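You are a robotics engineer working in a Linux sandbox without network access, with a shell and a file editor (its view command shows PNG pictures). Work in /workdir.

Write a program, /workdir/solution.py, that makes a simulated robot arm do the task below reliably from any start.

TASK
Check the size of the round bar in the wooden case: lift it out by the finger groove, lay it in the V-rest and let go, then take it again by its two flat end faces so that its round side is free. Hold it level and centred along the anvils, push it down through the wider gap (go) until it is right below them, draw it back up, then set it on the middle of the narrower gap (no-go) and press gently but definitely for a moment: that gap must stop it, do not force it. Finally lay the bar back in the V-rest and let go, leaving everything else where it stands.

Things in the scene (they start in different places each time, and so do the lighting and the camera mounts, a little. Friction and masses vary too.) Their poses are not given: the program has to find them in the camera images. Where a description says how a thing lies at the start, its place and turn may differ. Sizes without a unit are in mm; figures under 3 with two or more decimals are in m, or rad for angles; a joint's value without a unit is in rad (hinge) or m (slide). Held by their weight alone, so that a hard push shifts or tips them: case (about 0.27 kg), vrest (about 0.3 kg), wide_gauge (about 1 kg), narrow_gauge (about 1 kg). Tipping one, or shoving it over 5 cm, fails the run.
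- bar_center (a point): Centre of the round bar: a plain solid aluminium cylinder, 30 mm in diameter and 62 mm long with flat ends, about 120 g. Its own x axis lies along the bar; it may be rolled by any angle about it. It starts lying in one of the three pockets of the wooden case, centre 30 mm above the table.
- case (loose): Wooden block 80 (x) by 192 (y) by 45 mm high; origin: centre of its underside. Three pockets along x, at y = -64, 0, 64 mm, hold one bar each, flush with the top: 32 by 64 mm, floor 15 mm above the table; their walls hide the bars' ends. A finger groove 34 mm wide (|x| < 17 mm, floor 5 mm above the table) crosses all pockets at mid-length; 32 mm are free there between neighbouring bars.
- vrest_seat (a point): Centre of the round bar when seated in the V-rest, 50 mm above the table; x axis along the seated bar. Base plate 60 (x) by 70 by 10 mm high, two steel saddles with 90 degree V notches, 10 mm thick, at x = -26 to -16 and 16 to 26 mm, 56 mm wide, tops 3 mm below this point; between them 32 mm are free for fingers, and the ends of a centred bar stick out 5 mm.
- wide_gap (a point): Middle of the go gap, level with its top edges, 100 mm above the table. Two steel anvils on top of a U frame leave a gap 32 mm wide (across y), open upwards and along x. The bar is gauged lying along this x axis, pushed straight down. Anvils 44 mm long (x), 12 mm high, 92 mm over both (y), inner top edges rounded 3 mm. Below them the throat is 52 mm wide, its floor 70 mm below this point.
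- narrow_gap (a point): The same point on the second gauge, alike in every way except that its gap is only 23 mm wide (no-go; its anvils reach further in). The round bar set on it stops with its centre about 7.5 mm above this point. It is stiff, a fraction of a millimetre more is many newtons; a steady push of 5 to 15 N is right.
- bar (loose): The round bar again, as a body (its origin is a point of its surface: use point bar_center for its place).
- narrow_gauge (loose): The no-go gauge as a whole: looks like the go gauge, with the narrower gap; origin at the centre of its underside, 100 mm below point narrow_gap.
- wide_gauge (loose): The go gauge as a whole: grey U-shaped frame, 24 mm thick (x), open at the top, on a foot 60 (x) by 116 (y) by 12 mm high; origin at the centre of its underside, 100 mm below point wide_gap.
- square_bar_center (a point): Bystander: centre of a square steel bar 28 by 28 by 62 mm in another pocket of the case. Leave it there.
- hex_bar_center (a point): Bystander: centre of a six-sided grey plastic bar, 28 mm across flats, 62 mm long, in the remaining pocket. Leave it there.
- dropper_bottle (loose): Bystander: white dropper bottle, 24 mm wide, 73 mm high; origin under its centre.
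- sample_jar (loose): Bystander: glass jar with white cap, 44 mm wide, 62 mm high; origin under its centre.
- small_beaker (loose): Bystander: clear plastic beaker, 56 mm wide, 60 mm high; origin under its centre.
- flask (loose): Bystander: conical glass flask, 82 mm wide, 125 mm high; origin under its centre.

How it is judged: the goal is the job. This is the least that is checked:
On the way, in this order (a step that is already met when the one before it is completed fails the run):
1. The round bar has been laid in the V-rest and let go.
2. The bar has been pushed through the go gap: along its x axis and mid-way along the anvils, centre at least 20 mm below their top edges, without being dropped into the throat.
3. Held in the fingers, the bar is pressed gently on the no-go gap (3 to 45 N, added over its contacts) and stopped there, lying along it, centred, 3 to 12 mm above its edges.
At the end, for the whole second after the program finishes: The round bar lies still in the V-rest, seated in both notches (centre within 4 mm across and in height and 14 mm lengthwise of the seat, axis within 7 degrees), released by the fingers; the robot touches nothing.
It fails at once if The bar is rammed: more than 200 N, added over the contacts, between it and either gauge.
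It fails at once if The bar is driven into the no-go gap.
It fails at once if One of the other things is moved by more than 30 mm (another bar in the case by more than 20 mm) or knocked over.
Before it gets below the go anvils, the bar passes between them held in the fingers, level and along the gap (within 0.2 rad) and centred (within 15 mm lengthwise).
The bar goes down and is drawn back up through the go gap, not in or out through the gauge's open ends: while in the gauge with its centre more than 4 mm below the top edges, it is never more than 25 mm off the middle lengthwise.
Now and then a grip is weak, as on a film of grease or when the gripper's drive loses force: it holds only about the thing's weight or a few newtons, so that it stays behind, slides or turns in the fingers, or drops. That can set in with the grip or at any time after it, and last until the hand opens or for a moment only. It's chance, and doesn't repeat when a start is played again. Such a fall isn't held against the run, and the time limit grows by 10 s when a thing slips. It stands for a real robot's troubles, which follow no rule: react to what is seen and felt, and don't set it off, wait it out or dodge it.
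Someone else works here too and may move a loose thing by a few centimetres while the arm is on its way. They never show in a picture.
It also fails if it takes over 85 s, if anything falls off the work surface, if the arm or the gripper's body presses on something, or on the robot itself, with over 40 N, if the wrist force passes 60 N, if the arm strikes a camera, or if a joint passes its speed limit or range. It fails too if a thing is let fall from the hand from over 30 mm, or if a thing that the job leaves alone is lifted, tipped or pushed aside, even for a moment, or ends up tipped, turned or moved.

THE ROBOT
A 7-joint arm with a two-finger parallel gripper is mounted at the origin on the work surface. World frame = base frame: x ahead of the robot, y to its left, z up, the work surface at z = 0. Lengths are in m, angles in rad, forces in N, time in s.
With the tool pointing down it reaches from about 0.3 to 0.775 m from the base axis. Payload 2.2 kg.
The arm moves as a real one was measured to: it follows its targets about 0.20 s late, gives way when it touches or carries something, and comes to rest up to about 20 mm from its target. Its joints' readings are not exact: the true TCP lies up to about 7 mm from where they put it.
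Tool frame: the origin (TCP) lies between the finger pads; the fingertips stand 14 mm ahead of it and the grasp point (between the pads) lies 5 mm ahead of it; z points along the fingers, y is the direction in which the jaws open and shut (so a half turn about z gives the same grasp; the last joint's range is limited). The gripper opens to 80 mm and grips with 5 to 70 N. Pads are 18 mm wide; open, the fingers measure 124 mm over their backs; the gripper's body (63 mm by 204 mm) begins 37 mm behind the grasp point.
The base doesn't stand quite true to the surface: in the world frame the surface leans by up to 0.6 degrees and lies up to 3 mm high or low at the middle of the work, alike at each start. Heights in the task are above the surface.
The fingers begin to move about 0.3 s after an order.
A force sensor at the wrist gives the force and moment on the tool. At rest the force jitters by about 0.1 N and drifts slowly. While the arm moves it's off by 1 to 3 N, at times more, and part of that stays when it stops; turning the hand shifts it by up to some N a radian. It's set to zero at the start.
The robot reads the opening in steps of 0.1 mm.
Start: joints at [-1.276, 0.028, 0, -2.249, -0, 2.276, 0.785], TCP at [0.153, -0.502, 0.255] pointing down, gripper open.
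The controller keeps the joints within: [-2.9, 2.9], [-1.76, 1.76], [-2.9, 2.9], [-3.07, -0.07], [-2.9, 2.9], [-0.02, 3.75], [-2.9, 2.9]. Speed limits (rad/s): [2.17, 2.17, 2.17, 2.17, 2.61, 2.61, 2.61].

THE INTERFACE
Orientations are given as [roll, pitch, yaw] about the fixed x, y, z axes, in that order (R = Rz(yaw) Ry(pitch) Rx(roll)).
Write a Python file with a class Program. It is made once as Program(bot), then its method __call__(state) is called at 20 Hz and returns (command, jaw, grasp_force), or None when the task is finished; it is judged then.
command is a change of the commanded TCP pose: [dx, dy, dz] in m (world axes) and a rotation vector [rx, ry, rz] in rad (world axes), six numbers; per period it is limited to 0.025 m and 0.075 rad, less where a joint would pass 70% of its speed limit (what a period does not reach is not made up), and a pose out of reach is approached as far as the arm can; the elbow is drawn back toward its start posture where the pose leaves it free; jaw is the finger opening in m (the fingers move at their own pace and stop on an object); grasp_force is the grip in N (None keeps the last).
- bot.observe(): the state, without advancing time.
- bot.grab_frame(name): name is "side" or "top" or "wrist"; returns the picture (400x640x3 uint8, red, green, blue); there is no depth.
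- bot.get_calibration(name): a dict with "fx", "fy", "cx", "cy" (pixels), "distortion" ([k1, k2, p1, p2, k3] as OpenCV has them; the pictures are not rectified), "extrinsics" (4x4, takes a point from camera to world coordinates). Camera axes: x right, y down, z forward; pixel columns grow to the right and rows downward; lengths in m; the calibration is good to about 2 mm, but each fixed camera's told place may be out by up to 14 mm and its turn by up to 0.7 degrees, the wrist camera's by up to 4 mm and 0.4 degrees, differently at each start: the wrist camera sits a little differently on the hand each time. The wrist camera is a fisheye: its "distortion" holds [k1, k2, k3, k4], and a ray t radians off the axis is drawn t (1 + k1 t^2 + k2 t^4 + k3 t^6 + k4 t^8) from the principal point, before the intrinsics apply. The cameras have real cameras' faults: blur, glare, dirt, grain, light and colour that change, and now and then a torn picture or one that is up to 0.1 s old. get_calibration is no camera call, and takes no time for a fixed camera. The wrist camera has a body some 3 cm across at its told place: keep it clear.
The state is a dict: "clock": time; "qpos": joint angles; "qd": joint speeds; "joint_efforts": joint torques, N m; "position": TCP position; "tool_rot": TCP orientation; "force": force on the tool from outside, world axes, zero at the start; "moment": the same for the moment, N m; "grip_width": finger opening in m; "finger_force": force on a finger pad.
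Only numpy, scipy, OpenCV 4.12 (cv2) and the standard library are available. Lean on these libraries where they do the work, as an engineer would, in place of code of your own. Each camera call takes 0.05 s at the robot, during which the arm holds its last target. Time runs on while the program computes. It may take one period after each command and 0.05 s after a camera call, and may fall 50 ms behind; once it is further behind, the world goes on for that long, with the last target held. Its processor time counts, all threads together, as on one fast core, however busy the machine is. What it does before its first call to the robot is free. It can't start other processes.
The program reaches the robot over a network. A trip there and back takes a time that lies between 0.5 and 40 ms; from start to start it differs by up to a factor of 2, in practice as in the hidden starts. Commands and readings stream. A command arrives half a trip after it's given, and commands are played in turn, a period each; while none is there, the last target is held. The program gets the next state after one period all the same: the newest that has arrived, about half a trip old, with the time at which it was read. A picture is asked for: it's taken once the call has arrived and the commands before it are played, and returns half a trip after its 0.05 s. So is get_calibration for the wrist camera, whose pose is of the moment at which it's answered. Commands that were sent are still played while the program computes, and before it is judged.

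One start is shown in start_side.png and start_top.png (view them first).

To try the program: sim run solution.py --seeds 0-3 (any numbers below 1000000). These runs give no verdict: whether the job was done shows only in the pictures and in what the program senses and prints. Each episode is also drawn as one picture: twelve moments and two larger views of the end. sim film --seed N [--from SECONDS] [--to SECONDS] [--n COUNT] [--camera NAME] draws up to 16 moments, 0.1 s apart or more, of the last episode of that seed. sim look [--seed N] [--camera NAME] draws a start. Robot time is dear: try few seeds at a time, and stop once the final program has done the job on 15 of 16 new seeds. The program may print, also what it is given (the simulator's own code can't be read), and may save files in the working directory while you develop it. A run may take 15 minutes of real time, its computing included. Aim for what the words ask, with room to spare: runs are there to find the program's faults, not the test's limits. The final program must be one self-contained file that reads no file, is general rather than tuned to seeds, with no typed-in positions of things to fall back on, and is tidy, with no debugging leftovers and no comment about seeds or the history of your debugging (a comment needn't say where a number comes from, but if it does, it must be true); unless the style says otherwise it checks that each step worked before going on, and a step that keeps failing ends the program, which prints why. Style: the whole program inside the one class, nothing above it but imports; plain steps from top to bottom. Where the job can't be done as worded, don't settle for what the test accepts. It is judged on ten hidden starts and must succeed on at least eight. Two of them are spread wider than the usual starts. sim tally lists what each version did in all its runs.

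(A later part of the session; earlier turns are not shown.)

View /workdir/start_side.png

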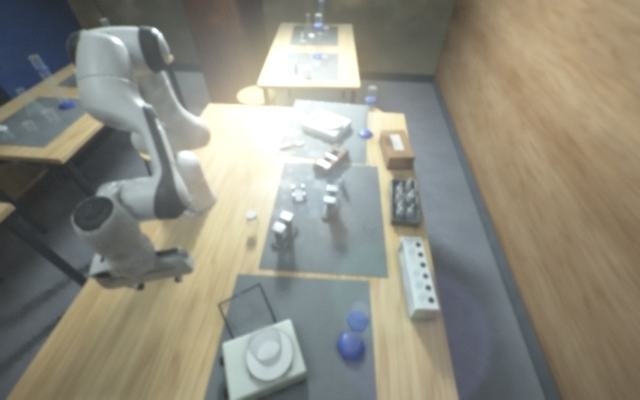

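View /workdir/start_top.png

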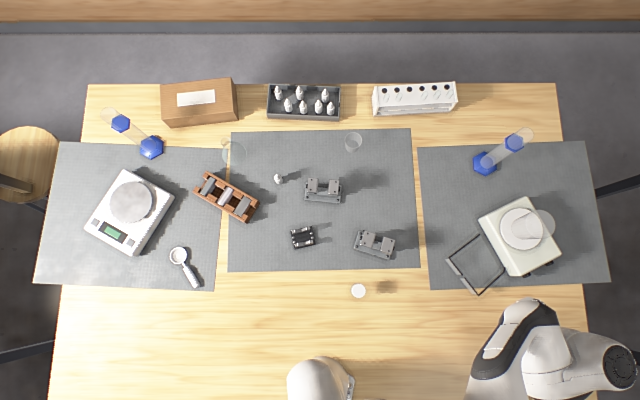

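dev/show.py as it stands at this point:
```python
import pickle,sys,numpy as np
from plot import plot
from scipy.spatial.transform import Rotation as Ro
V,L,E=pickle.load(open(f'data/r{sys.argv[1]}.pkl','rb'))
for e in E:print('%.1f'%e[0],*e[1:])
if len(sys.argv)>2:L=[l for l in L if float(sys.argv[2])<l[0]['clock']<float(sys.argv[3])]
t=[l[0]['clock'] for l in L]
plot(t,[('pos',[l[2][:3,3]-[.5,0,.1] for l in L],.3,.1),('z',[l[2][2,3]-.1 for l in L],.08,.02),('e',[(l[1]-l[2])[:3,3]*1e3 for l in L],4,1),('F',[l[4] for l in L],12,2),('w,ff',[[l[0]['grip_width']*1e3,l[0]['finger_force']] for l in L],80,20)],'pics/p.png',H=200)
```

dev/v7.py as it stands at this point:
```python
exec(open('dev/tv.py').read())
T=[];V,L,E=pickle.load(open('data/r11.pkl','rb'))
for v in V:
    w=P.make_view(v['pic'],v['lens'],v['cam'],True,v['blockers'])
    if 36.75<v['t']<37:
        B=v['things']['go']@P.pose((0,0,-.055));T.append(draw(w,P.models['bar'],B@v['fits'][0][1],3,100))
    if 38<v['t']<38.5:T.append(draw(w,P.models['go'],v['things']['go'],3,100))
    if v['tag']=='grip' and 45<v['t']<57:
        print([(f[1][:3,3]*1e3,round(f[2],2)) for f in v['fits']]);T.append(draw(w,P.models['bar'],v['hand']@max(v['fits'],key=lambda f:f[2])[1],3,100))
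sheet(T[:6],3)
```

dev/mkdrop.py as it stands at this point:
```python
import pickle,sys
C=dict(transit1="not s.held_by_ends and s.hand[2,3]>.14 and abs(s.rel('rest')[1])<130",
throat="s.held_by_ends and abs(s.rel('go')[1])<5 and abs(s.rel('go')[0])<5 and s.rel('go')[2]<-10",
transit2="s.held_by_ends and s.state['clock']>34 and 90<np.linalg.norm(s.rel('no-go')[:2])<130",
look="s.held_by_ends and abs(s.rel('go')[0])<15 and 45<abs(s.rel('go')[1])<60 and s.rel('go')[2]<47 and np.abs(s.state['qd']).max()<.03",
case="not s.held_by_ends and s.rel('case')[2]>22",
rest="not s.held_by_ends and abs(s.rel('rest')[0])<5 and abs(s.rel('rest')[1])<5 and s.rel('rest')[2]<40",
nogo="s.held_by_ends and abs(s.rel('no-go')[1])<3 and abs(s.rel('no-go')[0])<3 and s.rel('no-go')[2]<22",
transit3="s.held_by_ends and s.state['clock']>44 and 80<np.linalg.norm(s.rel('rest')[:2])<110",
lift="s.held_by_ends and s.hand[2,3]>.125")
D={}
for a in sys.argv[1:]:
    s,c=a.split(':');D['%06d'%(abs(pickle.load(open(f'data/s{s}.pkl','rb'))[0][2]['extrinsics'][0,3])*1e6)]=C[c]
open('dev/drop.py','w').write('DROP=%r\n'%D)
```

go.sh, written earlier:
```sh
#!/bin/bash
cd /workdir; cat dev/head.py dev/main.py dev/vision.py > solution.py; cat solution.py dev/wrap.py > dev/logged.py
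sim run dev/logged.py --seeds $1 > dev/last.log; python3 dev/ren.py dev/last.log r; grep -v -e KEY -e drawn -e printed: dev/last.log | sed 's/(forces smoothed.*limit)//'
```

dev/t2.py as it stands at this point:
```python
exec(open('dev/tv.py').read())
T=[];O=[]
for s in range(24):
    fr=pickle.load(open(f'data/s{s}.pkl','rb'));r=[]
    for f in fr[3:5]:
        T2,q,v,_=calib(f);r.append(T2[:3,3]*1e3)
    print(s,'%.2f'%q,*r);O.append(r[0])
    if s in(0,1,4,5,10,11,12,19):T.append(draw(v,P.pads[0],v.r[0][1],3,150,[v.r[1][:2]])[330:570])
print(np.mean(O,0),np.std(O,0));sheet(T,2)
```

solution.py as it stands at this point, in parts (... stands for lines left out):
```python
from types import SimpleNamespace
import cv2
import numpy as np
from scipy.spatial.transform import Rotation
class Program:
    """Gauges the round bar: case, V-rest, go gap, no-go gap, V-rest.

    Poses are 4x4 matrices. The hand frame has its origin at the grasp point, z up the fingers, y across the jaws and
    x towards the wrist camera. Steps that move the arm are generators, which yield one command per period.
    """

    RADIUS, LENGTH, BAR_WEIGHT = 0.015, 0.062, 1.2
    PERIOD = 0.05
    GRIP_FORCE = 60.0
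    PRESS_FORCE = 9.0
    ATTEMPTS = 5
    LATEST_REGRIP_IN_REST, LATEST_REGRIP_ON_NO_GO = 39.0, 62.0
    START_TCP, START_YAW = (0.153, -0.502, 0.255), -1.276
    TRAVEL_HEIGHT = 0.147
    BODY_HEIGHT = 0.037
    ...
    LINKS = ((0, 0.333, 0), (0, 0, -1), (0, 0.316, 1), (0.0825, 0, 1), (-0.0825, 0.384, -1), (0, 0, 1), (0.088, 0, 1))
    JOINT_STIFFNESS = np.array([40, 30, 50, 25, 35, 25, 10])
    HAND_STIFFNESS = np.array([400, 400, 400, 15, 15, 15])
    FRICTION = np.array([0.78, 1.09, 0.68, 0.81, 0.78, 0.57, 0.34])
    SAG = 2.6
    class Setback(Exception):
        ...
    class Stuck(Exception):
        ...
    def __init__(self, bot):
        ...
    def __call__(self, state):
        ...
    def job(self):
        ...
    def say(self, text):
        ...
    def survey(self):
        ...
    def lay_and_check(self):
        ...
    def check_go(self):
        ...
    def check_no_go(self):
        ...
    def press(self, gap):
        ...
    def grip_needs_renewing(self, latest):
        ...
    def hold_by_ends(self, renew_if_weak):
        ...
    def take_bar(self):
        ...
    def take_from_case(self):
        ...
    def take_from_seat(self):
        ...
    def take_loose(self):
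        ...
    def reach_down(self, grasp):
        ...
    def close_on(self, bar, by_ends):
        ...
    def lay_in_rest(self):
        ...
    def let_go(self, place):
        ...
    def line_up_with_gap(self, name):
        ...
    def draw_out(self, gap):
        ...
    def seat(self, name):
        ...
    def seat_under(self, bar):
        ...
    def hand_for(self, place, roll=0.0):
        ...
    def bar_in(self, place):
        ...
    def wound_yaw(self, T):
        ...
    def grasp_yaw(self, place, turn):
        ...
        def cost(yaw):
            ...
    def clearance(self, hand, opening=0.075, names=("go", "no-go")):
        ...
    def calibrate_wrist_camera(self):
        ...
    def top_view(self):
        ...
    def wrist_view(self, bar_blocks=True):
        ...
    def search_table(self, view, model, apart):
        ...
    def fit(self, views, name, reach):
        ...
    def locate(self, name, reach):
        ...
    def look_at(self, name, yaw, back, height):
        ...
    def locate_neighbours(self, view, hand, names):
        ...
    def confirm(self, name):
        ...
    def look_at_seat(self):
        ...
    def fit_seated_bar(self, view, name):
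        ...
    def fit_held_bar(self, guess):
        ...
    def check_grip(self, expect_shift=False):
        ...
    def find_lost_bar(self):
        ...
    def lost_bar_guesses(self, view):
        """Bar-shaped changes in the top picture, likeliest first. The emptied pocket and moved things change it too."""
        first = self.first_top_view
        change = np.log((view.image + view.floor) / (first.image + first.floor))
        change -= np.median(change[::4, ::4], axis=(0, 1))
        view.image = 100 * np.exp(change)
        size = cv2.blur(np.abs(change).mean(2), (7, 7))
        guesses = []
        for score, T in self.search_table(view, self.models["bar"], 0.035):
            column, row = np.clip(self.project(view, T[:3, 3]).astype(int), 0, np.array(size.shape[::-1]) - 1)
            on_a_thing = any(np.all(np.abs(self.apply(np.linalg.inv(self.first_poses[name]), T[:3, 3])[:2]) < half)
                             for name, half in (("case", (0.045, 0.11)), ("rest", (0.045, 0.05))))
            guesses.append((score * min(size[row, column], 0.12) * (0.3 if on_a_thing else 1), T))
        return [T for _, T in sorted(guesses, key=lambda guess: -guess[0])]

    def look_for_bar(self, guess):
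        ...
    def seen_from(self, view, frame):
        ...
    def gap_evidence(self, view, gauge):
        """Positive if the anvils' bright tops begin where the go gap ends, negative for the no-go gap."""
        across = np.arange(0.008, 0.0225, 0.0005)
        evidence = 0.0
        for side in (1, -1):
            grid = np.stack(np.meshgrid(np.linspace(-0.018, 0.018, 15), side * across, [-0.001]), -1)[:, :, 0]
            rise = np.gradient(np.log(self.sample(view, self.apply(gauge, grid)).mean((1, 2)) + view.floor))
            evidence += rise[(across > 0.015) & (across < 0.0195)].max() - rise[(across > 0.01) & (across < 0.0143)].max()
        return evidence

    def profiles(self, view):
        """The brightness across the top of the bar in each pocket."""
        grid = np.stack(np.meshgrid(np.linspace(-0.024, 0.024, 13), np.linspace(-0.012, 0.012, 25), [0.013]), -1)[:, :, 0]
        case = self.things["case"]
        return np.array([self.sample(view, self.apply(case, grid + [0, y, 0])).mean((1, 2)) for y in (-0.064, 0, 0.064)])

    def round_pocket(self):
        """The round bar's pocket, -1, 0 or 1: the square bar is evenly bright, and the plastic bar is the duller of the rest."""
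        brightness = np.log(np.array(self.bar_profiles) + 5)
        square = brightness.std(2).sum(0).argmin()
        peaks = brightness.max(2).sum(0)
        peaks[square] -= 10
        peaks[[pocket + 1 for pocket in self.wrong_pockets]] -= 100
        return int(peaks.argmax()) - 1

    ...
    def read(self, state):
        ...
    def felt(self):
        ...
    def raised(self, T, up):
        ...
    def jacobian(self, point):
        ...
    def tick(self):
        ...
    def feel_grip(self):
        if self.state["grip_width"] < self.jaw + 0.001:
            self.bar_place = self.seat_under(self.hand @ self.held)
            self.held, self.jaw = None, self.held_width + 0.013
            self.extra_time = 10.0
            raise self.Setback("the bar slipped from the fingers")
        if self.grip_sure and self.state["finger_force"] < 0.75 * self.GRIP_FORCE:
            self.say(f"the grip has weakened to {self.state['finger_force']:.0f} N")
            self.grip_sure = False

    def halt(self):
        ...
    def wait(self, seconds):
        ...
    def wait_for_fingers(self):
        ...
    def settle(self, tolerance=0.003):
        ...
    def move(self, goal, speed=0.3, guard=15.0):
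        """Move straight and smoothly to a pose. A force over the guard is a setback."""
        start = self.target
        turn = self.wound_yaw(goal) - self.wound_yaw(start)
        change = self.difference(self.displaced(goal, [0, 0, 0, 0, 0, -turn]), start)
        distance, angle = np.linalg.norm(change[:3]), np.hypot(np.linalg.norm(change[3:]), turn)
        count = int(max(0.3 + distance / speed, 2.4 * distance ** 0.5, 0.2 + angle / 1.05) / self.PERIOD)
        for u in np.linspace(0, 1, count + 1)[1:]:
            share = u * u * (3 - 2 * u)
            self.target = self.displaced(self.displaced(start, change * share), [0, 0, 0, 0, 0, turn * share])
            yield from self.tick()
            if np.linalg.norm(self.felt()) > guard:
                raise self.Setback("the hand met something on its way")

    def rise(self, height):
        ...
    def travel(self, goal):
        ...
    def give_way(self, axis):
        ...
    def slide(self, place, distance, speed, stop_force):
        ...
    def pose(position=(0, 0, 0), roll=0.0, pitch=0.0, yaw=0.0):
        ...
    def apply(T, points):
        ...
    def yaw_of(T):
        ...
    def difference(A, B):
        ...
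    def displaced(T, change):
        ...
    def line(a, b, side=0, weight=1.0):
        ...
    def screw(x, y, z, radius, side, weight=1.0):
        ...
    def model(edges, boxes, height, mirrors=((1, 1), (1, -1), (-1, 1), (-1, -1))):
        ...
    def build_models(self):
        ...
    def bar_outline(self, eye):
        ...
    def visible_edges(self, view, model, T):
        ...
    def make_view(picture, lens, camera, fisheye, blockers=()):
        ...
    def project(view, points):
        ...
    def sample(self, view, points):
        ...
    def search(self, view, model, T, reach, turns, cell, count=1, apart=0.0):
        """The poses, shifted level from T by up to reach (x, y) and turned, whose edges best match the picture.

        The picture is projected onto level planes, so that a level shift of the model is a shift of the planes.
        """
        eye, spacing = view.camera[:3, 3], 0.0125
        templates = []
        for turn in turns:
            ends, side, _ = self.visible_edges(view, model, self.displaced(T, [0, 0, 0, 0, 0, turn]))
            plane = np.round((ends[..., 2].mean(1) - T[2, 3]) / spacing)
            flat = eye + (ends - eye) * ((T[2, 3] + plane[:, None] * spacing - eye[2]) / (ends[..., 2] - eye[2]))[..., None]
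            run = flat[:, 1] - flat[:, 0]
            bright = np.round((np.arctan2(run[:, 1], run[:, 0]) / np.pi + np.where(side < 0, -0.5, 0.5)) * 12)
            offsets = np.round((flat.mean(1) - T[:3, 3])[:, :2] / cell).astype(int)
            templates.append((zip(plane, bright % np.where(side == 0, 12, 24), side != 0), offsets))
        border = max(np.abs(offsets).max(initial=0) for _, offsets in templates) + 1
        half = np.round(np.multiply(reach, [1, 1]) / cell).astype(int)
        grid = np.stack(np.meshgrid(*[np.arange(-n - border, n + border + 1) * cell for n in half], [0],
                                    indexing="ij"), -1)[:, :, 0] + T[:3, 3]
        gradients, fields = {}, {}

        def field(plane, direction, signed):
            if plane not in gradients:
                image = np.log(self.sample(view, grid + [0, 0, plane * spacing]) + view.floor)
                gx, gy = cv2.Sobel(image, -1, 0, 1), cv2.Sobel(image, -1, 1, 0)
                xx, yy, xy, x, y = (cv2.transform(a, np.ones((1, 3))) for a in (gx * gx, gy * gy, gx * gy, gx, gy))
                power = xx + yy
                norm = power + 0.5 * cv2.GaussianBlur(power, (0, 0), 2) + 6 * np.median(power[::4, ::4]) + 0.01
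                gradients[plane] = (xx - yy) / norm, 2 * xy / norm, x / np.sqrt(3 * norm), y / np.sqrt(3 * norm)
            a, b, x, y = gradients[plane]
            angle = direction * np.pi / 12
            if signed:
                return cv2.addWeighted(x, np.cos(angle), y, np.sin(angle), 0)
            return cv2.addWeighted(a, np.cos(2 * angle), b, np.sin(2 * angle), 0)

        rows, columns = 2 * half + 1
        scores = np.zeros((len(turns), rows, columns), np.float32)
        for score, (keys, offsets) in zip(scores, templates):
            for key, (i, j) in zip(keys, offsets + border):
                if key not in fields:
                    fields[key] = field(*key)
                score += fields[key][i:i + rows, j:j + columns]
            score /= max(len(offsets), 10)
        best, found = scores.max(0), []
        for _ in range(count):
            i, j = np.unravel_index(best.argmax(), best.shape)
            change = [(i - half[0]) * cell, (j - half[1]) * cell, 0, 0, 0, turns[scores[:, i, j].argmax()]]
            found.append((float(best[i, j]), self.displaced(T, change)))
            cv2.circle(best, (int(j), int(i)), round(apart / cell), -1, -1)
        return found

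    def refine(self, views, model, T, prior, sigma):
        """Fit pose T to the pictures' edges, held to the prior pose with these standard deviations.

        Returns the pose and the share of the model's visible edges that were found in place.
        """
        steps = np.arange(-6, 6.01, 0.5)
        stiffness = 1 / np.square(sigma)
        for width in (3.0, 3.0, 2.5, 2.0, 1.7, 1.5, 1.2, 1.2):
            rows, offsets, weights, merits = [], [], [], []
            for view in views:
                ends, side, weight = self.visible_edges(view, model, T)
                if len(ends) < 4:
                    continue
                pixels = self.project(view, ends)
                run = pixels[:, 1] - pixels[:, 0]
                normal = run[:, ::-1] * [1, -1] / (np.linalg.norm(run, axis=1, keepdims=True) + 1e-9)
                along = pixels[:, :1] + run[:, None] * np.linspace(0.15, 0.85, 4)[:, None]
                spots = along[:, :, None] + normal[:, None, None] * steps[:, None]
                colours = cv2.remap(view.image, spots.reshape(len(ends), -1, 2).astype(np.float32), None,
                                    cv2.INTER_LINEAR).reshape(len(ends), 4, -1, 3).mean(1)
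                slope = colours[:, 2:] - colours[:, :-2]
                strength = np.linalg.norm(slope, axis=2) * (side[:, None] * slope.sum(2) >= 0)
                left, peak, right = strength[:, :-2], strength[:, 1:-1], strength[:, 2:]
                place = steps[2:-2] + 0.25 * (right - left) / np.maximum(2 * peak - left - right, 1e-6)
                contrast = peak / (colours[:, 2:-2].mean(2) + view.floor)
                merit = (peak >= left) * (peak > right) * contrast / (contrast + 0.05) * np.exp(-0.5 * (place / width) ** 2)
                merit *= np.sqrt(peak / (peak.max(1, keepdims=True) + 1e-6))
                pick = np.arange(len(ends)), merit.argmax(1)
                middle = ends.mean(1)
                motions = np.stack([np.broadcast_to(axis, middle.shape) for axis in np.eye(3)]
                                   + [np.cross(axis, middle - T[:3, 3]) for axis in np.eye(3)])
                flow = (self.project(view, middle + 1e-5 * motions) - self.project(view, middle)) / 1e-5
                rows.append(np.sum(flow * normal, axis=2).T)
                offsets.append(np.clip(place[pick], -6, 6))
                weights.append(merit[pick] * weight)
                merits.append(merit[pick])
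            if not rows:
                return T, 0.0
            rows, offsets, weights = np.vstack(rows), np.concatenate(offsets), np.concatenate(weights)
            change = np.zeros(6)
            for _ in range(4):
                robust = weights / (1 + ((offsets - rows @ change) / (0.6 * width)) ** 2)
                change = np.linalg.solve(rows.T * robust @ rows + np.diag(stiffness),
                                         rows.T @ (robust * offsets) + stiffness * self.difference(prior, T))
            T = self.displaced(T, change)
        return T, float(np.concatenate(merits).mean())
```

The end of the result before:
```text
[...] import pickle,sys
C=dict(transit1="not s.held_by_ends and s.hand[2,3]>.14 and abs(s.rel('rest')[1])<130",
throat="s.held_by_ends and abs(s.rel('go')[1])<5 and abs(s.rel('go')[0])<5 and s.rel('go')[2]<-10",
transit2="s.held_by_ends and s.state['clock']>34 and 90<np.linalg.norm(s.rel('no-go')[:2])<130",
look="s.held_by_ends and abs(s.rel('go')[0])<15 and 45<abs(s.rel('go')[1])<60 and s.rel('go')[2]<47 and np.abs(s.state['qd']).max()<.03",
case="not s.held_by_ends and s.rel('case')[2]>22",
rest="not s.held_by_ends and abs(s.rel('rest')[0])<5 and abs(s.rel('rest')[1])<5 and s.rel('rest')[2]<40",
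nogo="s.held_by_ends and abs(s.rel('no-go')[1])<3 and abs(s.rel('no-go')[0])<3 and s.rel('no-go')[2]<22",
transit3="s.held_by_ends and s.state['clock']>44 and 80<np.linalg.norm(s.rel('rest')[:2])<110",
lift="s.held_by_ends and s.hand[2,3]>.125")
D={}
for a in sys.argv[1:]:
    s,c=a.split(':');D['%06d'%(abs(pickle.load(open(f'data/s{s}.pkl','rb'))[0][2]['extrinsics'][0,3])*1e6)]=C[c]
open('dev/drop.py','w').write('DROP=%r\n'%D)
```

```bash
cd /workdir && sed -n 300,525p dev/main.py
```

```bash
cd /workdir && python3 dev/show.py 14 2>&1 | head -60; cat dev/t6.py; cat dev/tv.py; sim tally | tail -40
```

```text
        self.force_zero = self.force.copy()
        yield from self.move(self.raised(self.hand_for(seat, roll), 0.008), speed=0.08, guard=7.0)
        yield from self.settle(0.001)
        self.force_zero = self.force.copy()

        # In a weak grip the bar stays in the notches and slides up between the pads with hardly any force.
        touched = yield from self.slide(seat, -0.014, 0.014, 2.5)
        height = self.bar_in(seat)[2]
        if height > (0.006 if self.grip_sure else 0.02) and self.clearance(self.hand) > 0.003:
            raise self.Setback("the bar met something above the V-rest's seat")
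        if touched and self.grip_sure and abs(height) < 0.004:
            self.table = seat[2, 3] + height - self.models["rest"].height
        yield from self.let_go("rest")

    def let_go(self, place):
        self.held, self.jaw, self.bar_place = None, self.held_width + 0.013, place
        yield from self.wait_for_fingers()
        if self.state["grip_width"] < self.held_width + 0.006:
            raise self.Stuck("the fingers do not open")
        yield from self.move(self.raised(self.target, 0.07 if place == "rest" else 0.04), speed=0.12)

    def line_up_with_gap(self, name):
        """Bring the bar level over a gauge's gap, and return the gap's pose."""
        for _ in range(2):
            yaw = self.grasp_yaw(self.things[name], np.pi / 2)
            view = yield from self.look_at(name, yaw, 0.052, 0.143 - self.held[2, 3])
            if (self.gap_evidence(view, self.things[name]) > 0) == (name == "go"):
                break
            self.things["go"], self.things["no-go"] = self.things["no-go"], self.things["go"]
            self.seen_close -= {name}
        else:
            raise self.Setback(f"neither gauge shows the {name} gap")
        self.check_grip()
        gap = self.things[name]
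        yield from self.move(self.raised(self.hand_for(gap), 0.024), speed=0.12)
        yield from self.confirm(name)
        yield from self.settle(0.0006)
        self.force_zero = self.force.copy()
        return gap

    def draw_out(self, gap):
        """Draw the bar straight up through the go gap, backing off and centring again if it catches."""
        for _ in range(3):
            if not (yield from self.slide(gap, 0.022 - self.bar_in(gap)[2], 0.03, 5.0)):
                return
            yield from self.move(self.raised(self.hand_for(gap), self.bar_in(gap)[2] - 0.002))
        raise self.Stuck("the bar catches in the go gap")

    def seat(self, name):
        """Where the bar comes to lie in a thing."""
        offset = {"case": (0, 0.064 * self.round_pocket(), 0), "rest": (0, 0, 0),
                  "go": (0, 0, -0.055), "no-go": (0, 0, 0.0075)}[name]
        return self.things[name] @ self.pose(offset)

    def seat_under(self, bar):
        """The thing that a bar falling from that pose is likely to land in, or "lost"."""
        for name in self.things:
            along, across, above = self.apply(np.linalg.inv(self.seat(name)), bar[:3, 3])
            if abs(along) < 0.012 and abs(across) < 0.012 and above < (0.1 if name == "go" else 0.06):
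                return name
        return "lost"

    def hand_for(self, place, roll=0.0):
        """The hand pose that lays the held bar level at a place, along its x axis and rolled about it."""
        turn = self.yaw_of(self.held)
        bar = self.pose(place[:3, 3], roll=roll, yaw=self.grasp_yaw(place, turn) + turn)
        return bar @ np.linalg.inv(self.held)

    def bar_in(self, place):
        """The held bar's centre in the frame of a place."""
        return (np.linalg.inv(place) @ self.hand @ self.held)[:3, 3]

    def wound_yaw(self, T):
        """A hand pose's yaw, with the whole turns that keep the last joint in its range."""
        middle = np.pi / 4 + np.arctan2(T[1, 3], T[0, 3])
        return middle + (self.yaw_of(T) - middle + np.pi) % (2 * np.pi) - np.pi

    def grasp_yaw(self, place, turn):
        """The hand's yaw at that turn from a place's x axis: the nearer of the two that the last joint allows."""
        def cost(yaw):
            last_joint = abs(np.pi / 4 + np.arctan2(place[1, 3], place[0, 3]) - yaw)
            return abs(yaw - self.wound_yaw(self.target)) + 0.5 * last_joint + 10 * (last_joint > 2.55)
        return min(self.yaw_of(place) - turn + np.pi * np.arange(-2, 3), key=cost)

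    def clearance(self, hand, opening=0.075, names=("go", "no-go")):
        """How far the hand's body, camera and fingers stay from the tops of these things, coming down to that pose."""
        finger = opening / 2 + 0.011
        parts = np.array([(0, 0, 0.032, 0.102, self.BODY_HEIGHT), (0.069, 0, 0.02, 0.02, 0.062),
                          (0, finger, 0.011, 0.011, -0.009), (0, -finger, 0.011, 0.011, -0.009)])
        spread = np.stack(np.meshgrid(np.linspace(0, 1, 7), np.linspace(0, 1, 9), [1]), -1).reshape(-1, 1, 3)
        room = np.inf
        for name in names:
            model, T = self.models[name], self.things[name]
            tops = model.boxes[:, 0] + spread * (model.boxes[:, 1] - model.boxes[:, 0])
            T = self.pose((*T[:2, 3], self.table + model.height + 0.001), yaw=self.yaw_of(T))
            tops = self.apply(np.linalg.inv(hand) @ T, tops).reshape(-1, 1, 3)
            doubt = 0.005 if name in self.seen_close else 0.03
            beside = (np.abs(tops[..., :2] - parts[:, :2]) - parts[:, 2:4]).max(2) - doubt
            room = min(room, np.maximum(beside, parts[:, 4] - tops[..., 2]).min())
        return room

    # ------------------------------------------------------------------ looking

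    def calibrate_wrist_camera(self):
        """Correct the camera's told place on the hand so that the open finger pads appear where they are."""
        self.lens = self.bot.get_calibration("wrist")
        mount = np.linalg.inv(self.hand) @ self.lens["extrinsics"]
        shifts = []
        for _ in range(3):
            view = self.make_view(self.bot.grab_frame("wrist"), self.lens, mount, True)
            normal, pull = 0.002 * np.eye(3), np.zeros(3)
            for pad in self.pads:
                T = self.search(view, pad, np.eye(4), 0.008, [0], 0.0005)[0][1]
                T, match = self.refine([view], pad, T, T, [0.01, 0.01] + [1e-5] * 4)
                ray = self.apply(T, pad.ends.mean((0, 1))) - mount[:3, 3]
                across = (np.eye(3) - np.outer(ray, ray) / (ray @ ray)) * (match > 0.45)
                normal, pull = normal + across, pull + across @ T[:3, 3]
            shifts.append(np.linalg.solve(normal, pull))
        self.mount = self.pose(-np.median(shifts, axis=0)) @ mount

    def top_view(self):
        lens = self.bot.get_calibration("top")
        picture = np.median([self.bot.grab_frame("top") for _ in range(3)], axis=0).astype(np.uint8)
        return self.make_view(picture, lens, lens["extrinsics"], False)

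    def wrist_view(self, bar_blocks=True):
        picture = self.bot.grab_frame("wrist")
        self.read(self.bot.observe())
        pad = self.state["grip_width"] / 2
        parts = np.array([[(-0.032, -0.104, self.BODY_HEIGHT), (0.012, 0.104, 0.12)],
                          [(-0.014, pad, -0.01), (0.009, pad + 0.02, self.BODY_HEIGHT)],
                          [(-0.014, -pad - 0.02, -0.01), (0.009, -pad, self.BODY_HEIGHT)]])
        corners = np.array([(0.032, 0.015, 0.007), (0.032, 0.012, 0.012), (0.032, 0.007, 0.015)])
        blockers = [(self.hand, parts if bar_blocks or self.held is None else parts[:1])]
        if bar_blocks and self.bar_place not in ("case", "lost"):
            bar = self.seat(self.bar_place) if self.held is None else self.hand @ self.held
            blockers.append((bar, np.stack([-corners, corners], 1)))
        return self.make_view(picture, self.lens, self.hand @ self.mount, True, blockers)

    def search_table(self, view, model, apart):
        return self.search(view, model, self.pose((0.53, 0, model.height)), (0.27, 0.5),
                           np.arange(-np.pi / 2, np.pi / 2, 0.09), 0.0025, 8, apart)

    def fit(self, views, name, reach):
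        """A thing's pose near where it was last seen, and how well it matches."""
        model, last = self.models[name], self.things[name]
        guess = self.pose((*last[:2, 3], self.table + model.height), yaw=self.yaw_of(last))
        turns = np.arange(-0.4, 0.41, 0.05) if reach > 0.02 else np.arange(-0.1, 0.11, 0.02)
        score, T = self.search(views[-1], model, guess, reach, turns, 0.0015 if reach > 0.02 else 0.001)[0]
        height, lean = {"case": (0.006, 0.006), "rest": (0.0005, 0.002)}.get(name, (0.003, 0.006))
        T, match = self.refine(views, model, T, T, [0.02, 0.02, height, lean, lean, 0.2])
        return self.pose(T[:3, 3], yaw=self.yaw_of(T)), score + match

    def locate(self, name, reach):
        """Update a thing's pose from two wrist pictures that agree, and return the last view."""
        earlier_view = earlier = None
        for _ in range(5):
            view = self.wrist_view()
            T, match = self.fit([view], name, reach)
            if match < 0.62:
                continue
            self.things[name] = T
            if earlier is not None and np.all(np.abs(self.difference(T, earlier)) < [0.002] * 3 + [0.06] * 3):
                self.things[name] = self.fit([earlier_view, view], name, 0.004)[0]
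                self.seen_close.add(name)
                return view
            earlier_view, earlier = view, T
        raise self.Setback(f"the wrist camera does not show the {name}")

    def look_at(self, name, yaw, back, height):
        """Travel to stand back from a thing, so that the camera is over it, and locate it."""
        for _ in range(2):
            before = self.things[name]
            yield from self.travel(self.pose((*before[:2, 3], self.table + height), yaw=yaw) @ self.pose((-back, 0, 0)))
            view = self.locate(name, 0.065)
            if np.linalg.norm((self.things[name] - before)[:2, 3]) < (0.015 if "go" in name else 0.03):
                break
        if name == "rest":
            self.locate_neighbours(view, self.pose(self.things[name][:3, 3], yaw=yaw), ("go", "no-go"))
        return view

    def locate_neighbours(self, view, hand, names):
        """Update the poses of those things that would be near the hand at that pose, if the view shows them."""
        for name in names:
            if self.clearance(hand, names=[name]) < 0.03:
                T, match = self.fit([view], name, 0.04)
                if match > 0.85:
                    self.things[name] = T
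                    self.seen_close.add(name)

    def confirm(self, name):
        """Make sure, just before going down, that nobody has moved a thing. Returns its pose as seen from here."""
        yield from self.settle()
        for _ in range(2):
            T, match = self.fit([self.wrist_view()], name, 0.045)
            if match < 0.75:
                return self.things[name]
            if np.linalg.norm((T - self.things[name])[:2, 3]) < 0.007:
                return T
        self.things[name] = T
        raise self.Setback(f"the {name} has been moved")

    def look_at_seat(self):
        """Locate the bar in the V-rest or the gauge where it should lie."""
        name, self.jaw = self.bar_place, 0.075
        back, height = (0.045, 0.125) if name == "rest" else (0.066, 0.15)
        yield from self.look_at(name, self.grasp_yaw(self.things[name], np.pi / 2), back, height)
        for _ in range(3):
            bar, match = self.fit_seated_bar(self.wrist_view(bar_blocks=False), name)
            if match > (0.55 if name == "go" else 0.75):
                self.bar_seen = bar
                return
        self.bar_place = "lost"
        raise self.Setback(f"the bar is not lying in the {name}")

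    def fit_seated_bar(self, view, name):
        """The bar's pose in a thing, and how well it matches."""
        seat, model = self.seat(name), self.models["bar"]
        if name == "go":
            view.blockers.append((self.things[name], self.models[name].boxes))
        view = self.seen_from(view, seat)
        score, T = self.search(view, model, np.eye(4), (0.016, 0.002), [-0.04, 0, 0.04], 0.001)[0]
        T, match = self.refine([view], model, T, np.eye(4), [0.01, 0.0006, 0.0003, 0.003, 0.003, 0.01])
        return seat @ T, score + match

    def fit_held_bar(self, guess):
```

```text
0.1 gap False -0.071
0.1 gap False 0.044
5.0 fit case 0.065 [528.6 304.   36.9] 20.9 1.05
5.1 fit case 0.065 [528.5 304.3  36.7] 20.8 1.09
5.1 fit case 0.004 [528.5 304.1  36.8] 20.9 1.06
6.8 fit case 0.04 [526.9 304.8  36.1] 20.9 0.84
6.9 fit case 0.04 [527.4 302.8  35. ] 20.9 0.85
6.9 fit case 0.004 [526.8 304.   35. ] 21.0 0.76
6.9 reach room 0.2529 {'case'}
11.9 fit case 0.065 [529.1 303.2  37.4] 20.9 1.14
11.9 fit case 0.065 [529.2 303.   36.6] 21.0 1.19
11.9 fit case 0.004 [529.2 303.1  37. ] 21.0 1.13
13.6 fit case 0.04 [528.1 302.4  36.4] 20.9 0.86
13.6 fit case 0.04 [527.9 302.6  36. ] 20.8 0.88
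13.6 fit case 0.004 [528.  302.6  36.3] 20.9 0.8
13.6 reach room 0.2513 {'case'}
44.0 fit case 0.04 [525.  304.   36.5] 20.6 1.13
44.0 look_for [480. 500.  15.] False lost None [(14, 0.4), (26, 0.41), (49, 0.45), (60, 0.39), (106, 0.31), (114, 0.26)]
46.4 fit case 0.04 [526.  302.8  35.9] 20.9 1.01
46.4 look_for [520. 478.  15.] False lost None [(14, 0.4), (26, 0.41), (50, 0.3), (60, 0.32), (107, 0.27), (114, 0.27)]
exec(open('dev/t5.py').read().split('for s in')[0])
for s in sys.argv[1:]:
    V,L,E=pickle.load(open(f'data/r{s}.pkl','rb'));k=[i for i,v in enumerate(V) if not v['fish']]
    a,b=[P.make_view(V[i]['pic'],V[i]['lens'],V[i]['cam'],False) for i in k[:2]];P.first_top_view=a;P.first_poses=V[k[0]+1]['things']
    print(s,[T[:2,3]*1e3 for T in P.lost_bar_guesses(b)[:3]])
# wide in-hand search from wrong guesses
for s in (0,1,3,4,5,6,9):
    V,L,E=pickle.load(open(f'data/r{s}.pkl','rb'));G=[v for v in V if v['tag']=='grip']
    for v in (G[0],G[2]):
        P.hand=v['hand'];P.held_by_ends=abs(v['held'][0,0])<.5
        P.wrist_view=lambda **k:P.make_view(v['pic'],v['lens'],v['cam'],True,[(v['hand'],np.array([[(-.032,-.104,.037),(.012,.104,.12)]]))]);o=[]
        for d in ([0,0,.007,0,0,0],[0,0,-.007,0,0,0],[.007,0,0,0,0,0],[-.007,0,.003,0,0,0])+(() if P.held_by_ends else ([0,0,0,0,.3,0],)):
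            r=P.fit_held_bar(P.displaced(v['held'],d));o.append(None if r is None else P.difference(r,v['held'])[[0,2,4]]*[1e3,1e3,57])
        print(s,P.held_by_ends,*o)
import pickle,time,sys,numpy as np,cv2
np.set_printoptions(precision=2,suppress=True,linewidth=220);cv2.setNumThreads(1)
exec(open('dev/head.py').read()+"    RADIUS,LENGTH=.015,.062\n"+open('dev/vision.py').read())
P=Program();P.build_models()
def draw(v,m,T,z=3,half=100,others=()):
    c=P.project(v,T[:3,3]);A=np.array([[z,0,z*(half-c[0])],[0,z,z*(half-c[1])]])
    im=v.image/max(np.percentile(v.image,97),1);o=cv2.warpAffine((255*np.clip(im,0,1)**.7).astype('u1')[...,::-1],A,(int(2*half*z),)*2,flags=cv2.INTER_CUBIC)
    for m,T in [(m,T)]+list(others):
      e,s,_=P.visible_edges(v,m,T)
      for a in P.project(v,e):
        a=a+(a.mean(0)-a)*.4;a=((a*z+A[:,2])*16).astype(int);cv2.line(o,tuple(a[0]),tuple(a[1]),(0,255,0),1,16,4)
    return o
def sheet(T,n,name='pics/p.png'):
    T=T+[T[0]*0]*(-len(T)%n);cv2.imwrite(name,np.vstack([np.hstack(T[i:i+n]) for i in range(0,len(T),n)]))
G=P.pose([0,0,.005],np.pi)
def tool(st): return P.pose(st['position'],*st['tool_rot'])@G
def calib(f):
    mount=np.linalg.inv(tool(f[3]))@f[2]['extrinsics'];v=P.make_view(f[1],f[2],mount,True);A=np.eye(3)*.002;b=np.zeros(3);r=[]
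    for m in P.pads:
        sc,T1=P.search(v,m,np.eye(4),.008,[0],.0005)[0]
        T2,q=P.refine([v],m,T1,T1,[.01,.01,1e-5,1e-5,1e-5,1e-5]);r.append((m,T2,q))
        ray=P.apply(T2,m.ends.mean((0,1)))-mount[:3,3];N=np.eye(3)-np.outer(ray,ray)/(ray@ray);A+=N;b+=N@T2[:3,3]
    T2=P.pose(np.linalg.solve(A,b));v.r=r
    return T2,min(x[2] for x in r),v,np.linalg.inv(T2)@mount
def wview(f,mount):
    w=f[3]['grip_width']/2;H=tool(f[3])
    B=np.array([[[-.022,-.104,.037],[.032,.104,.12]],[[-.011,w-.002,-.01],[.011,w+.02,.037]],[[-.011,-w-.02,-.01],[.011,-w+.002,.037]]]);B[0,:,0]=[-.032,.022]
    return P.make_view(f[1],f[2],H@mount,True,[(H,B)])
version 1, dev/collect.py: 3 runs, on seeds 0-2; peak wrist force 1 N, highest fall 0 mm, largest shift of a thing to be left alone 0 mm
version 2, dev/snap.py: 24 runs, on seeds 0-23; peak wrist force 0 N, highest fall 0 mm, largest shift of a thing to be left alone 0 mm
version 3, dev/servo.py: 1 runs, on seeds 3; peak wrist force 8 N, highest fall 0 mm, largest shift of a thing to be left alone 0 mm
version 4, dev/collect2.py: 6 runs, on seeds 0-5; peak wrist force 2 N, highest fall 0 mm, largest shift of a thing to be left alone 0 mm
version 5, dev/logged.py: 2 runs, on seeds 0,5; peak wrist force 0 N, highest fall 0 mm, largest shift of a thing to be left alone 0 mm
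version 6, dev/logged.py: 6 runs, on seeds 0-5; peak wrist force 9 N, highest fall 0 mm, largest shift of a thing to be left alone 1 mm
version 7, dev/logged.py: 4 runs, on seeds 6-9; peak wrist force 8 N, highest fall 0 mm, largest shift of a thing to be left alone 0 mm
version 8, dev/logged.py: 4 runs, on seeds 8-9,18,21; peak wrist force 8 N, highest fall 0 mm, largest shift of a thing to be left alone 1 mm
version 9, dev/logged.py: 4 runs, on seeds 10-13; peak wrist force 40 N, highest fall 101 mm, largest shift of a thing to be left alone 113 mm
version 10, dev/logged.py: 4 runs, on seeds 10-13; peak wrist force 10 N, highest fall 99 mm, largest shift of a thing to be left alone 0 mm
version 11, dev/logged.py: 5 runs, on seeds 14-17,19; peak wrist force 11 N, highest fall 102 mm, largest shift of a thing to be left alone 76 mm
The program as it stands hasn't run.
```

```bash
cd /workdir && cat > dev/v7.py <<'E'
exec(open('dev/tv.py').read())
T=[]
for s in range(12):
    d=pickle.load(open(f'data/s{s}.pkl','rb'))
    f=d[0];im=f[1].astype('f4');im=(255*np.clip(im/np.percentile(im,99),0,1)**.7).astype('u1')[...,::-1].copy()
    cv2.putText(im,str(s),(5,25),0,.8,(0,0,255),2);T.append(im)
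sheet(T,3)
E
python3 dev/v7.py
cat > dev/t7.py <<'E'
exec(open('dev/t5.py').read().split('for s in')[0])
import glob
for f in sorted(glob.glob('data/r*.pkl')):
    V,L,E=pickle.load(open(f,'rb'))[:3];k=[i for i,v in enumerate(V) if not v['fish']]
    print(f,'seated',[(e[2],e[4]) for e in E if e[1]=='seated'])
    if len(k)<2: continue
    a,b=[P.make_view(V[i]['pic'],V[i]['lens'],V[i]['cam'],False) for i in k[:2]]
    change=np.log((b.image+b.floor)/(a.image+a.floor));change-=np.median(change[::4,::4],axis=(0,1));b.image=100*np.exp(change);size=cv2.blur(np.abs(change).mean(2),(7,7))
    for sc,T in P.search_table(b,P.models['bar'],.035)[:5]:
        c,r=P.project(b,T[:3,3]).astype(int);print('   ',np.round(T[:2,3]*1e3),round(sc,2),round(float(size[min(r,399),min(c,639)]),3))
    print('   ',[e[2:5] for e in E if e[1]=='look_for'])
E
python3 dev/t7.py
```

View /workdir/pics/p.png

```text
data/r0.pkl seated []
data/r1.pkl seated []
data/r10.pkl seated [('rest', 0.9), ('rest', 0.9)]
    [452. -60.] 0.51 0.462
    [468. 330.] 0.49 0.474
    [455. -25.] 0.37 0.282
    [545.  -5.] 0.31 0.015
    [485.   8.] 0.27 0.005
    [(array([452., -60.,  15.]), True, 'lost')]
data/r11.pkl seated [('rest', 0.88), ('go', 0.77), ('rest', 0.92)]
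data/r12.pkl seated [('rest', 1.2), ('rest', 1.18), ('rest', 1.16)]
    [595. 218.] 0.48 0.973
    [ 633. -275.] 0.42 0.291
    [490. -20.] 0.36 0.021
    [590. 168.] 0.28 0.065
    [452. -25.] 0.24 0.048
    [(array([ 633., -275.,   15.]), True, 'lost')]
data/r13.pkl seated [('rest', 1.0), ('rest', 0.97), ('rest', 1.0)]
    [ 560. -245.] 0.45 0.226
    [490. 322.] 0.4 0.615
    [ 565. -138.] 0.35 0.433
    [ 588. -105.] 0.33 0.637
    [490. 285.] 0.27 0.233
    [(array([ 560., -245.,   15.]), True, 'lost')]
data/r14.pkl seated []
    [503. 382.] 0.29 0.032
    [523. 325.] 0.24 0.007
    [498. 422.] 0.2 0.01
    [ 418. -132.] 0.17 0.034
    [602. -70.] 0.17 0.113
    [(array([480., 500.,  15.]), False, 'lost'), (array([520., 478.,  15.]), False, 'lost')]
data/r15.pkl seated [('rest', 0.84), ('rest', 0.91)]
data/r16.pkl seated [('rest', 0.84), ('no-go', 1.01), ('rest', 0.9)]
data/r17.pkl seated [('rest', 1.06), ('rest', 1.1)]
    [532. 362.] 0.45 0.548
    [ 413. -238.] 0.38 0.48
    [432. -48.] 0.35 0.269
    [ 423. -130.] 0.35 0.047
    [ 423. -272.] 0.34 0.59
    [(array([ 413., -238.,   15.]), True, 'lost')]
data/r18.pkl seated [('rest', 1.07), ('rest', 1.13)]
data/r19.pkl seated [('rest', 1.01), ('rest', 0.76), ('rest', 0.88)]
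    [513.  75.] 0.54 0.333
    [520. 345.] 0.47 0.436
    [528. 132.] 0.44 0.893
    [500. 308.] 0.34 0.517
    [545.  90.] 0.27 0.062
    [(array([513.,  75.,  15.]), True, 'rest')]
data/r2.pkl seated []
data/r21.pkl seated [('rest', 1.0), ('rest', 1.05)]
data/r3.pkl seated []
data/r4.pkl seated []
data/r5.pkl seated []
data/r6.pkl seated [('rest', 1.01), ('rest', 1.1), ('rest', 1.01), ('rest', 1.0)]
data/r7.pkl seated [('rest', 1.01), ('rest', 1.01), ('rest', 1.01)]
data/r8.pkl seated [('rest', 1.0), ('no-go', 1.0), ('rest', 0.98)]
data/r9.pkl seated [('rest', 1.0), ('rest', 0.99)]
```

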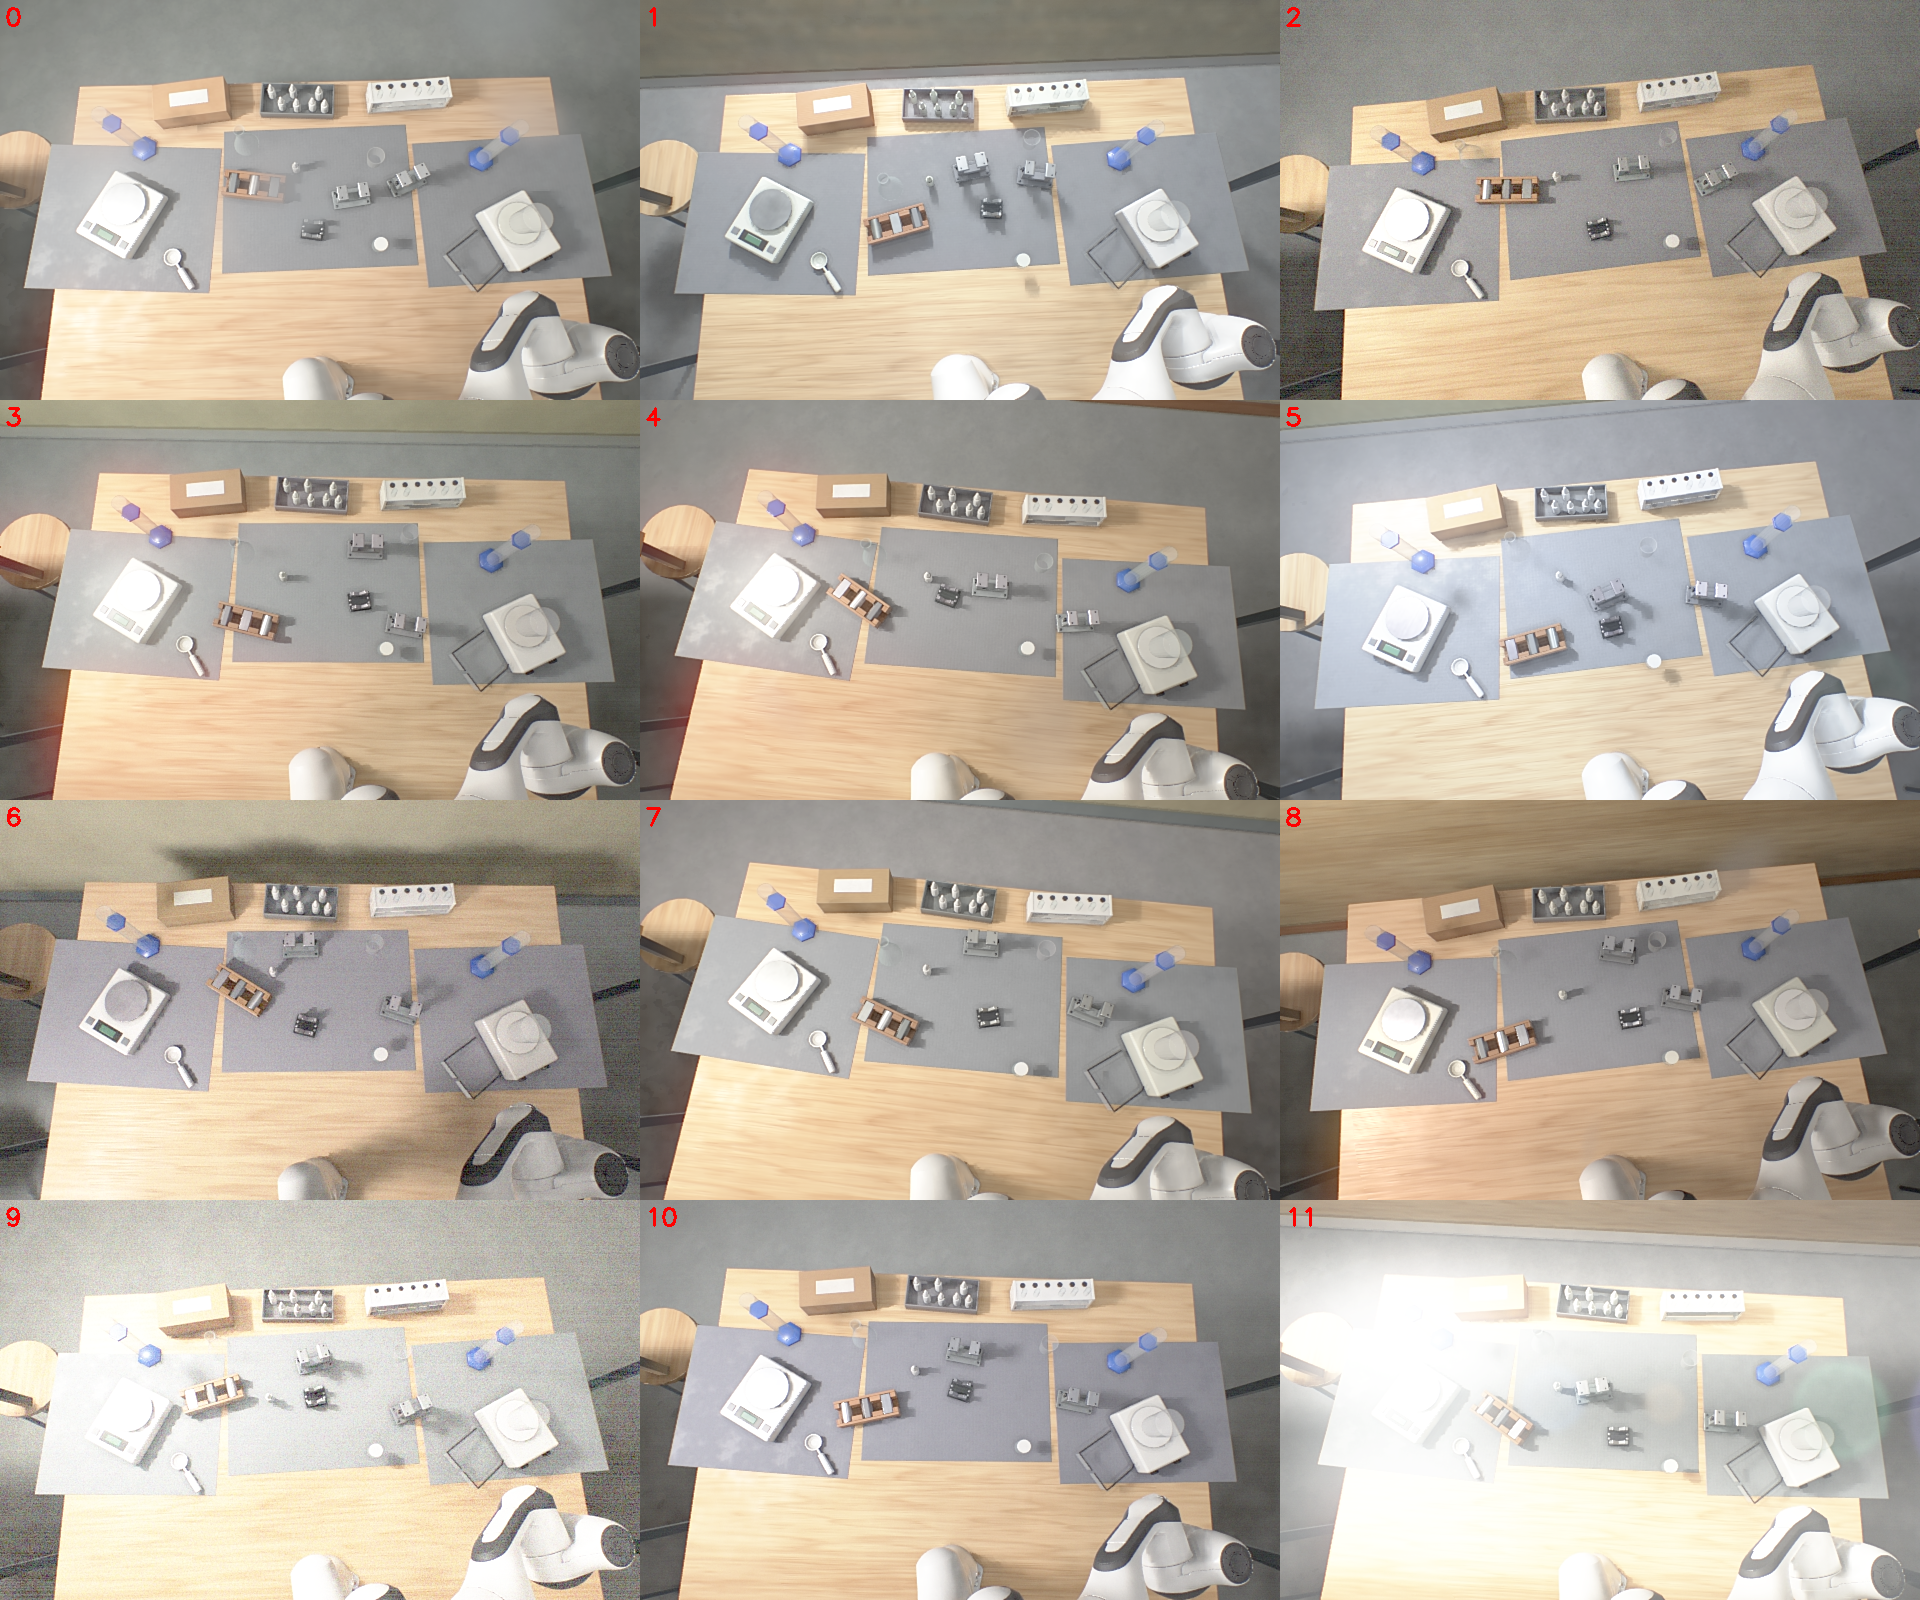

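```bash
cd /workdir && python3 - <<'E'
m=open('dev/main.py').read();v=open('dev/vision.py').read()
def R(s,a,b):
    assert s.count(a)==1,(s.count(a),a);return s.replace(a,b)
m=R(m,'''        if self.state["grip_width"] < self.jaw + 0.001:
            self.bar_place = self.seat_under(self.hand @ self.held)
''','''        if self.state["grip_width"] < self.held_width - 0.004:
            self.bar_place = self.seat_under(self.recent_targets[0] @ self.held)
''')
m=R(m,'above < (0.1 if name == "go" else 0.06)','above < (0.11 if name == "go" else 0.08)')
m=R(m,'''            guesses.append((score * min(size[row, column], 0.12) * (0.3 if on_a_thing else 1), T))
''','''            weight = score * min(size[row, column], 0.12)
            if weight > 0.022 and 0.3 < np.hypot(*T[:2, 3]) < 0.775:
                guesses.append((weight * (0.3 if on_a_thing else 1), T))
''')
m=R(m,'''        """Bar-shaped changes in the top picture, likeliest first. The emptied pocket and moved things change it too."""''',
'''        """Bar-shaped changes in the top picture, likeliest first. The empty pocket and moved things change it too."""''')
m=R(m,'''        """Move straight and smoothly to a pose. A force over the guard is a setback."""''','''        """Move smoothly to a pose, on an arc round the base. A force over the guard is a setback."""''')
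m=R(m,'''        distance, angle = np.linalg.norm(change[:3]), np.hypot(np.linalg.norm(change[3:]), turn)
''','''        origin = complex(*start[:2, 3])
        ratio = complex(*goal[:2, 3]) / origin
        distance = np.hypot(abs(np.log(ratio) * origin * np.sqrt(ratio)), change[2])
        angle = np.hypot(np.linalg.norm(change[3:]), turn)
''')
m=R(m,'''[0, 0, 0, 0, 0, turn * share])
''','''[0, 0, 0, 0, 0, turn * share])
            spot = origin * ratio ** share
            self.target[:2, 3] = spot.real, spot.imag
''')
m=R(m,'(0.55 if name == "go" else 0.75)','(0.55 if name == "go" else 0.72)')
m=R(m,'RADIUS, LENGTH, BAR_WEIGHT = 0.015, 0.062, 1.2','RADIUS, BAR_WEIGHT = 0.015, 1.2')
m=R(m,'''            evidence += rise[(across > 0.015) & (across < 0.0195)].max() - rise[(across > 0.01) & (across < 0.0143)].max()
''','''            evidence += rise[(across > 0.015) & (across < 0.0195)].max()
            evidence -= rise[(across > 0.01) & (across < 0.0143)].max()
''')
m=R(m,'''        grid = np.stack(np.meshgrid(np.linspace(-0.024, 0.024, 13), np.linspace(-0.012, 0.012, 25), [0.013]), -1)[:, :, 0]
        case = self.things["case"]
        return np.array([self.sample(view, self.apply(case, grid + [0, y, 0])).mean((1, 2)) for y in (-0.064, 0, 0.064)])
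''','''        along, across = np.linspace(-0.024, 0.024, 13), np.linspace(-0.012, 0.012, 25)
        grid = np.stack(np.meshgrid(along, across, [0.013]), -1)[:, :, 0]
        return np.array([self.sample(view, self.apply(self.things["case"], grid + [0, y, 0])).mean((1, 2))
                         for y in (-0.064, 0, 0.064)])
''')
m=R(m,'''        """The round bar's pocket, -1, 0 or 1: the square bar is evenly bright, and the plastic bar is the duller of the rest."""''',
'''        """The round bar's pocket, -1, 0 or 1. The square bar is evenly bright; of the others, plastic is duller."""''')
v=R(v,'''            flat = eye + (ends - eye) * ((T[2, 3] + plane[:, None] * spacing - eye[2]) / (ends[..., 2] - eye[2]))[..., None]
''','''            stretch = (T[2, 3] + plane[:, None] * spacing - eye[2]) / (ends[..., 2] - eye[2])
            flat = eye + (ends - eye) * stretch[..., None]
''')
v=R(v,'''                merit = (peak >= left) * (peak > right) * contrast / (contrast + 0.05) * np.exp(-0.5 * (place / width) ** 2)
                merit *= np.sqrt(peak / (peak.max(1, keepdims=True) + 1e-6))
''','''                merit = (peak >= left) * (peak > right) * contrast / (contrast + 0.05)
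                merit *= np.exp(-0.5 * (place / width) ** 2) * np.sqrt(peak / (peak.max(1, keepdims=True) + 1e-6))
''')
open('dev/main.py','w').write(m);open('dev/vision.py','w').write(v)
E
cat dev/head.py dev/main.py dev/vision.py > solution.py; grep -n LENGTH solution.py; awk 'length>120{print FILENAME":"NR": "length}' solution.py
python3 dev/mkdrop.py 14:case 20:transit1 && dev/go.sh 14,20 dev/drop.py
```

```text
seed 14: ran (67.9 s, 2.57 s of it while the program computed)
  peaks : {'wrist_N': 8.26, 'joint_speed': 0.69}
      0.1 s  done: look over the table
    INDUCED DROP 10.2 [0.506 0.364 0.062]
     10.6 s  the grip has weakened to 0 N
     10.9 s  setback: the bar slipped from the fingers
     21.0 s  the bar has shifted by 13 mm in the fingers
     23.2 s  setback: the rest has been moved
     33.0 s  done: lay the bar in the V-rest
     47.4 s  done: pass the go gap
     56.8 s  done: press on the no-go gap
     66.5 s  done: lay the bar back in the V-rest
seed 20: ran (21.87 s, 1.03 s of it while the program computed)
  peaks : {'wrist_N': 1.8, 'joint_speed': 0.37}; upsets: ['vrest was moved 26 mm at 3.2 s']
      0.0 s  done: look over the table
    INDUCED DROP 11.925 [0.513 0.19  0.149]
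     12.3 s  the grip has weakened to 0 N
     12.6 s  setback: the bar slipped from the fingers
     20.4 s  stopping: the bar has fallen where the hand has no room to take it
2 run
```

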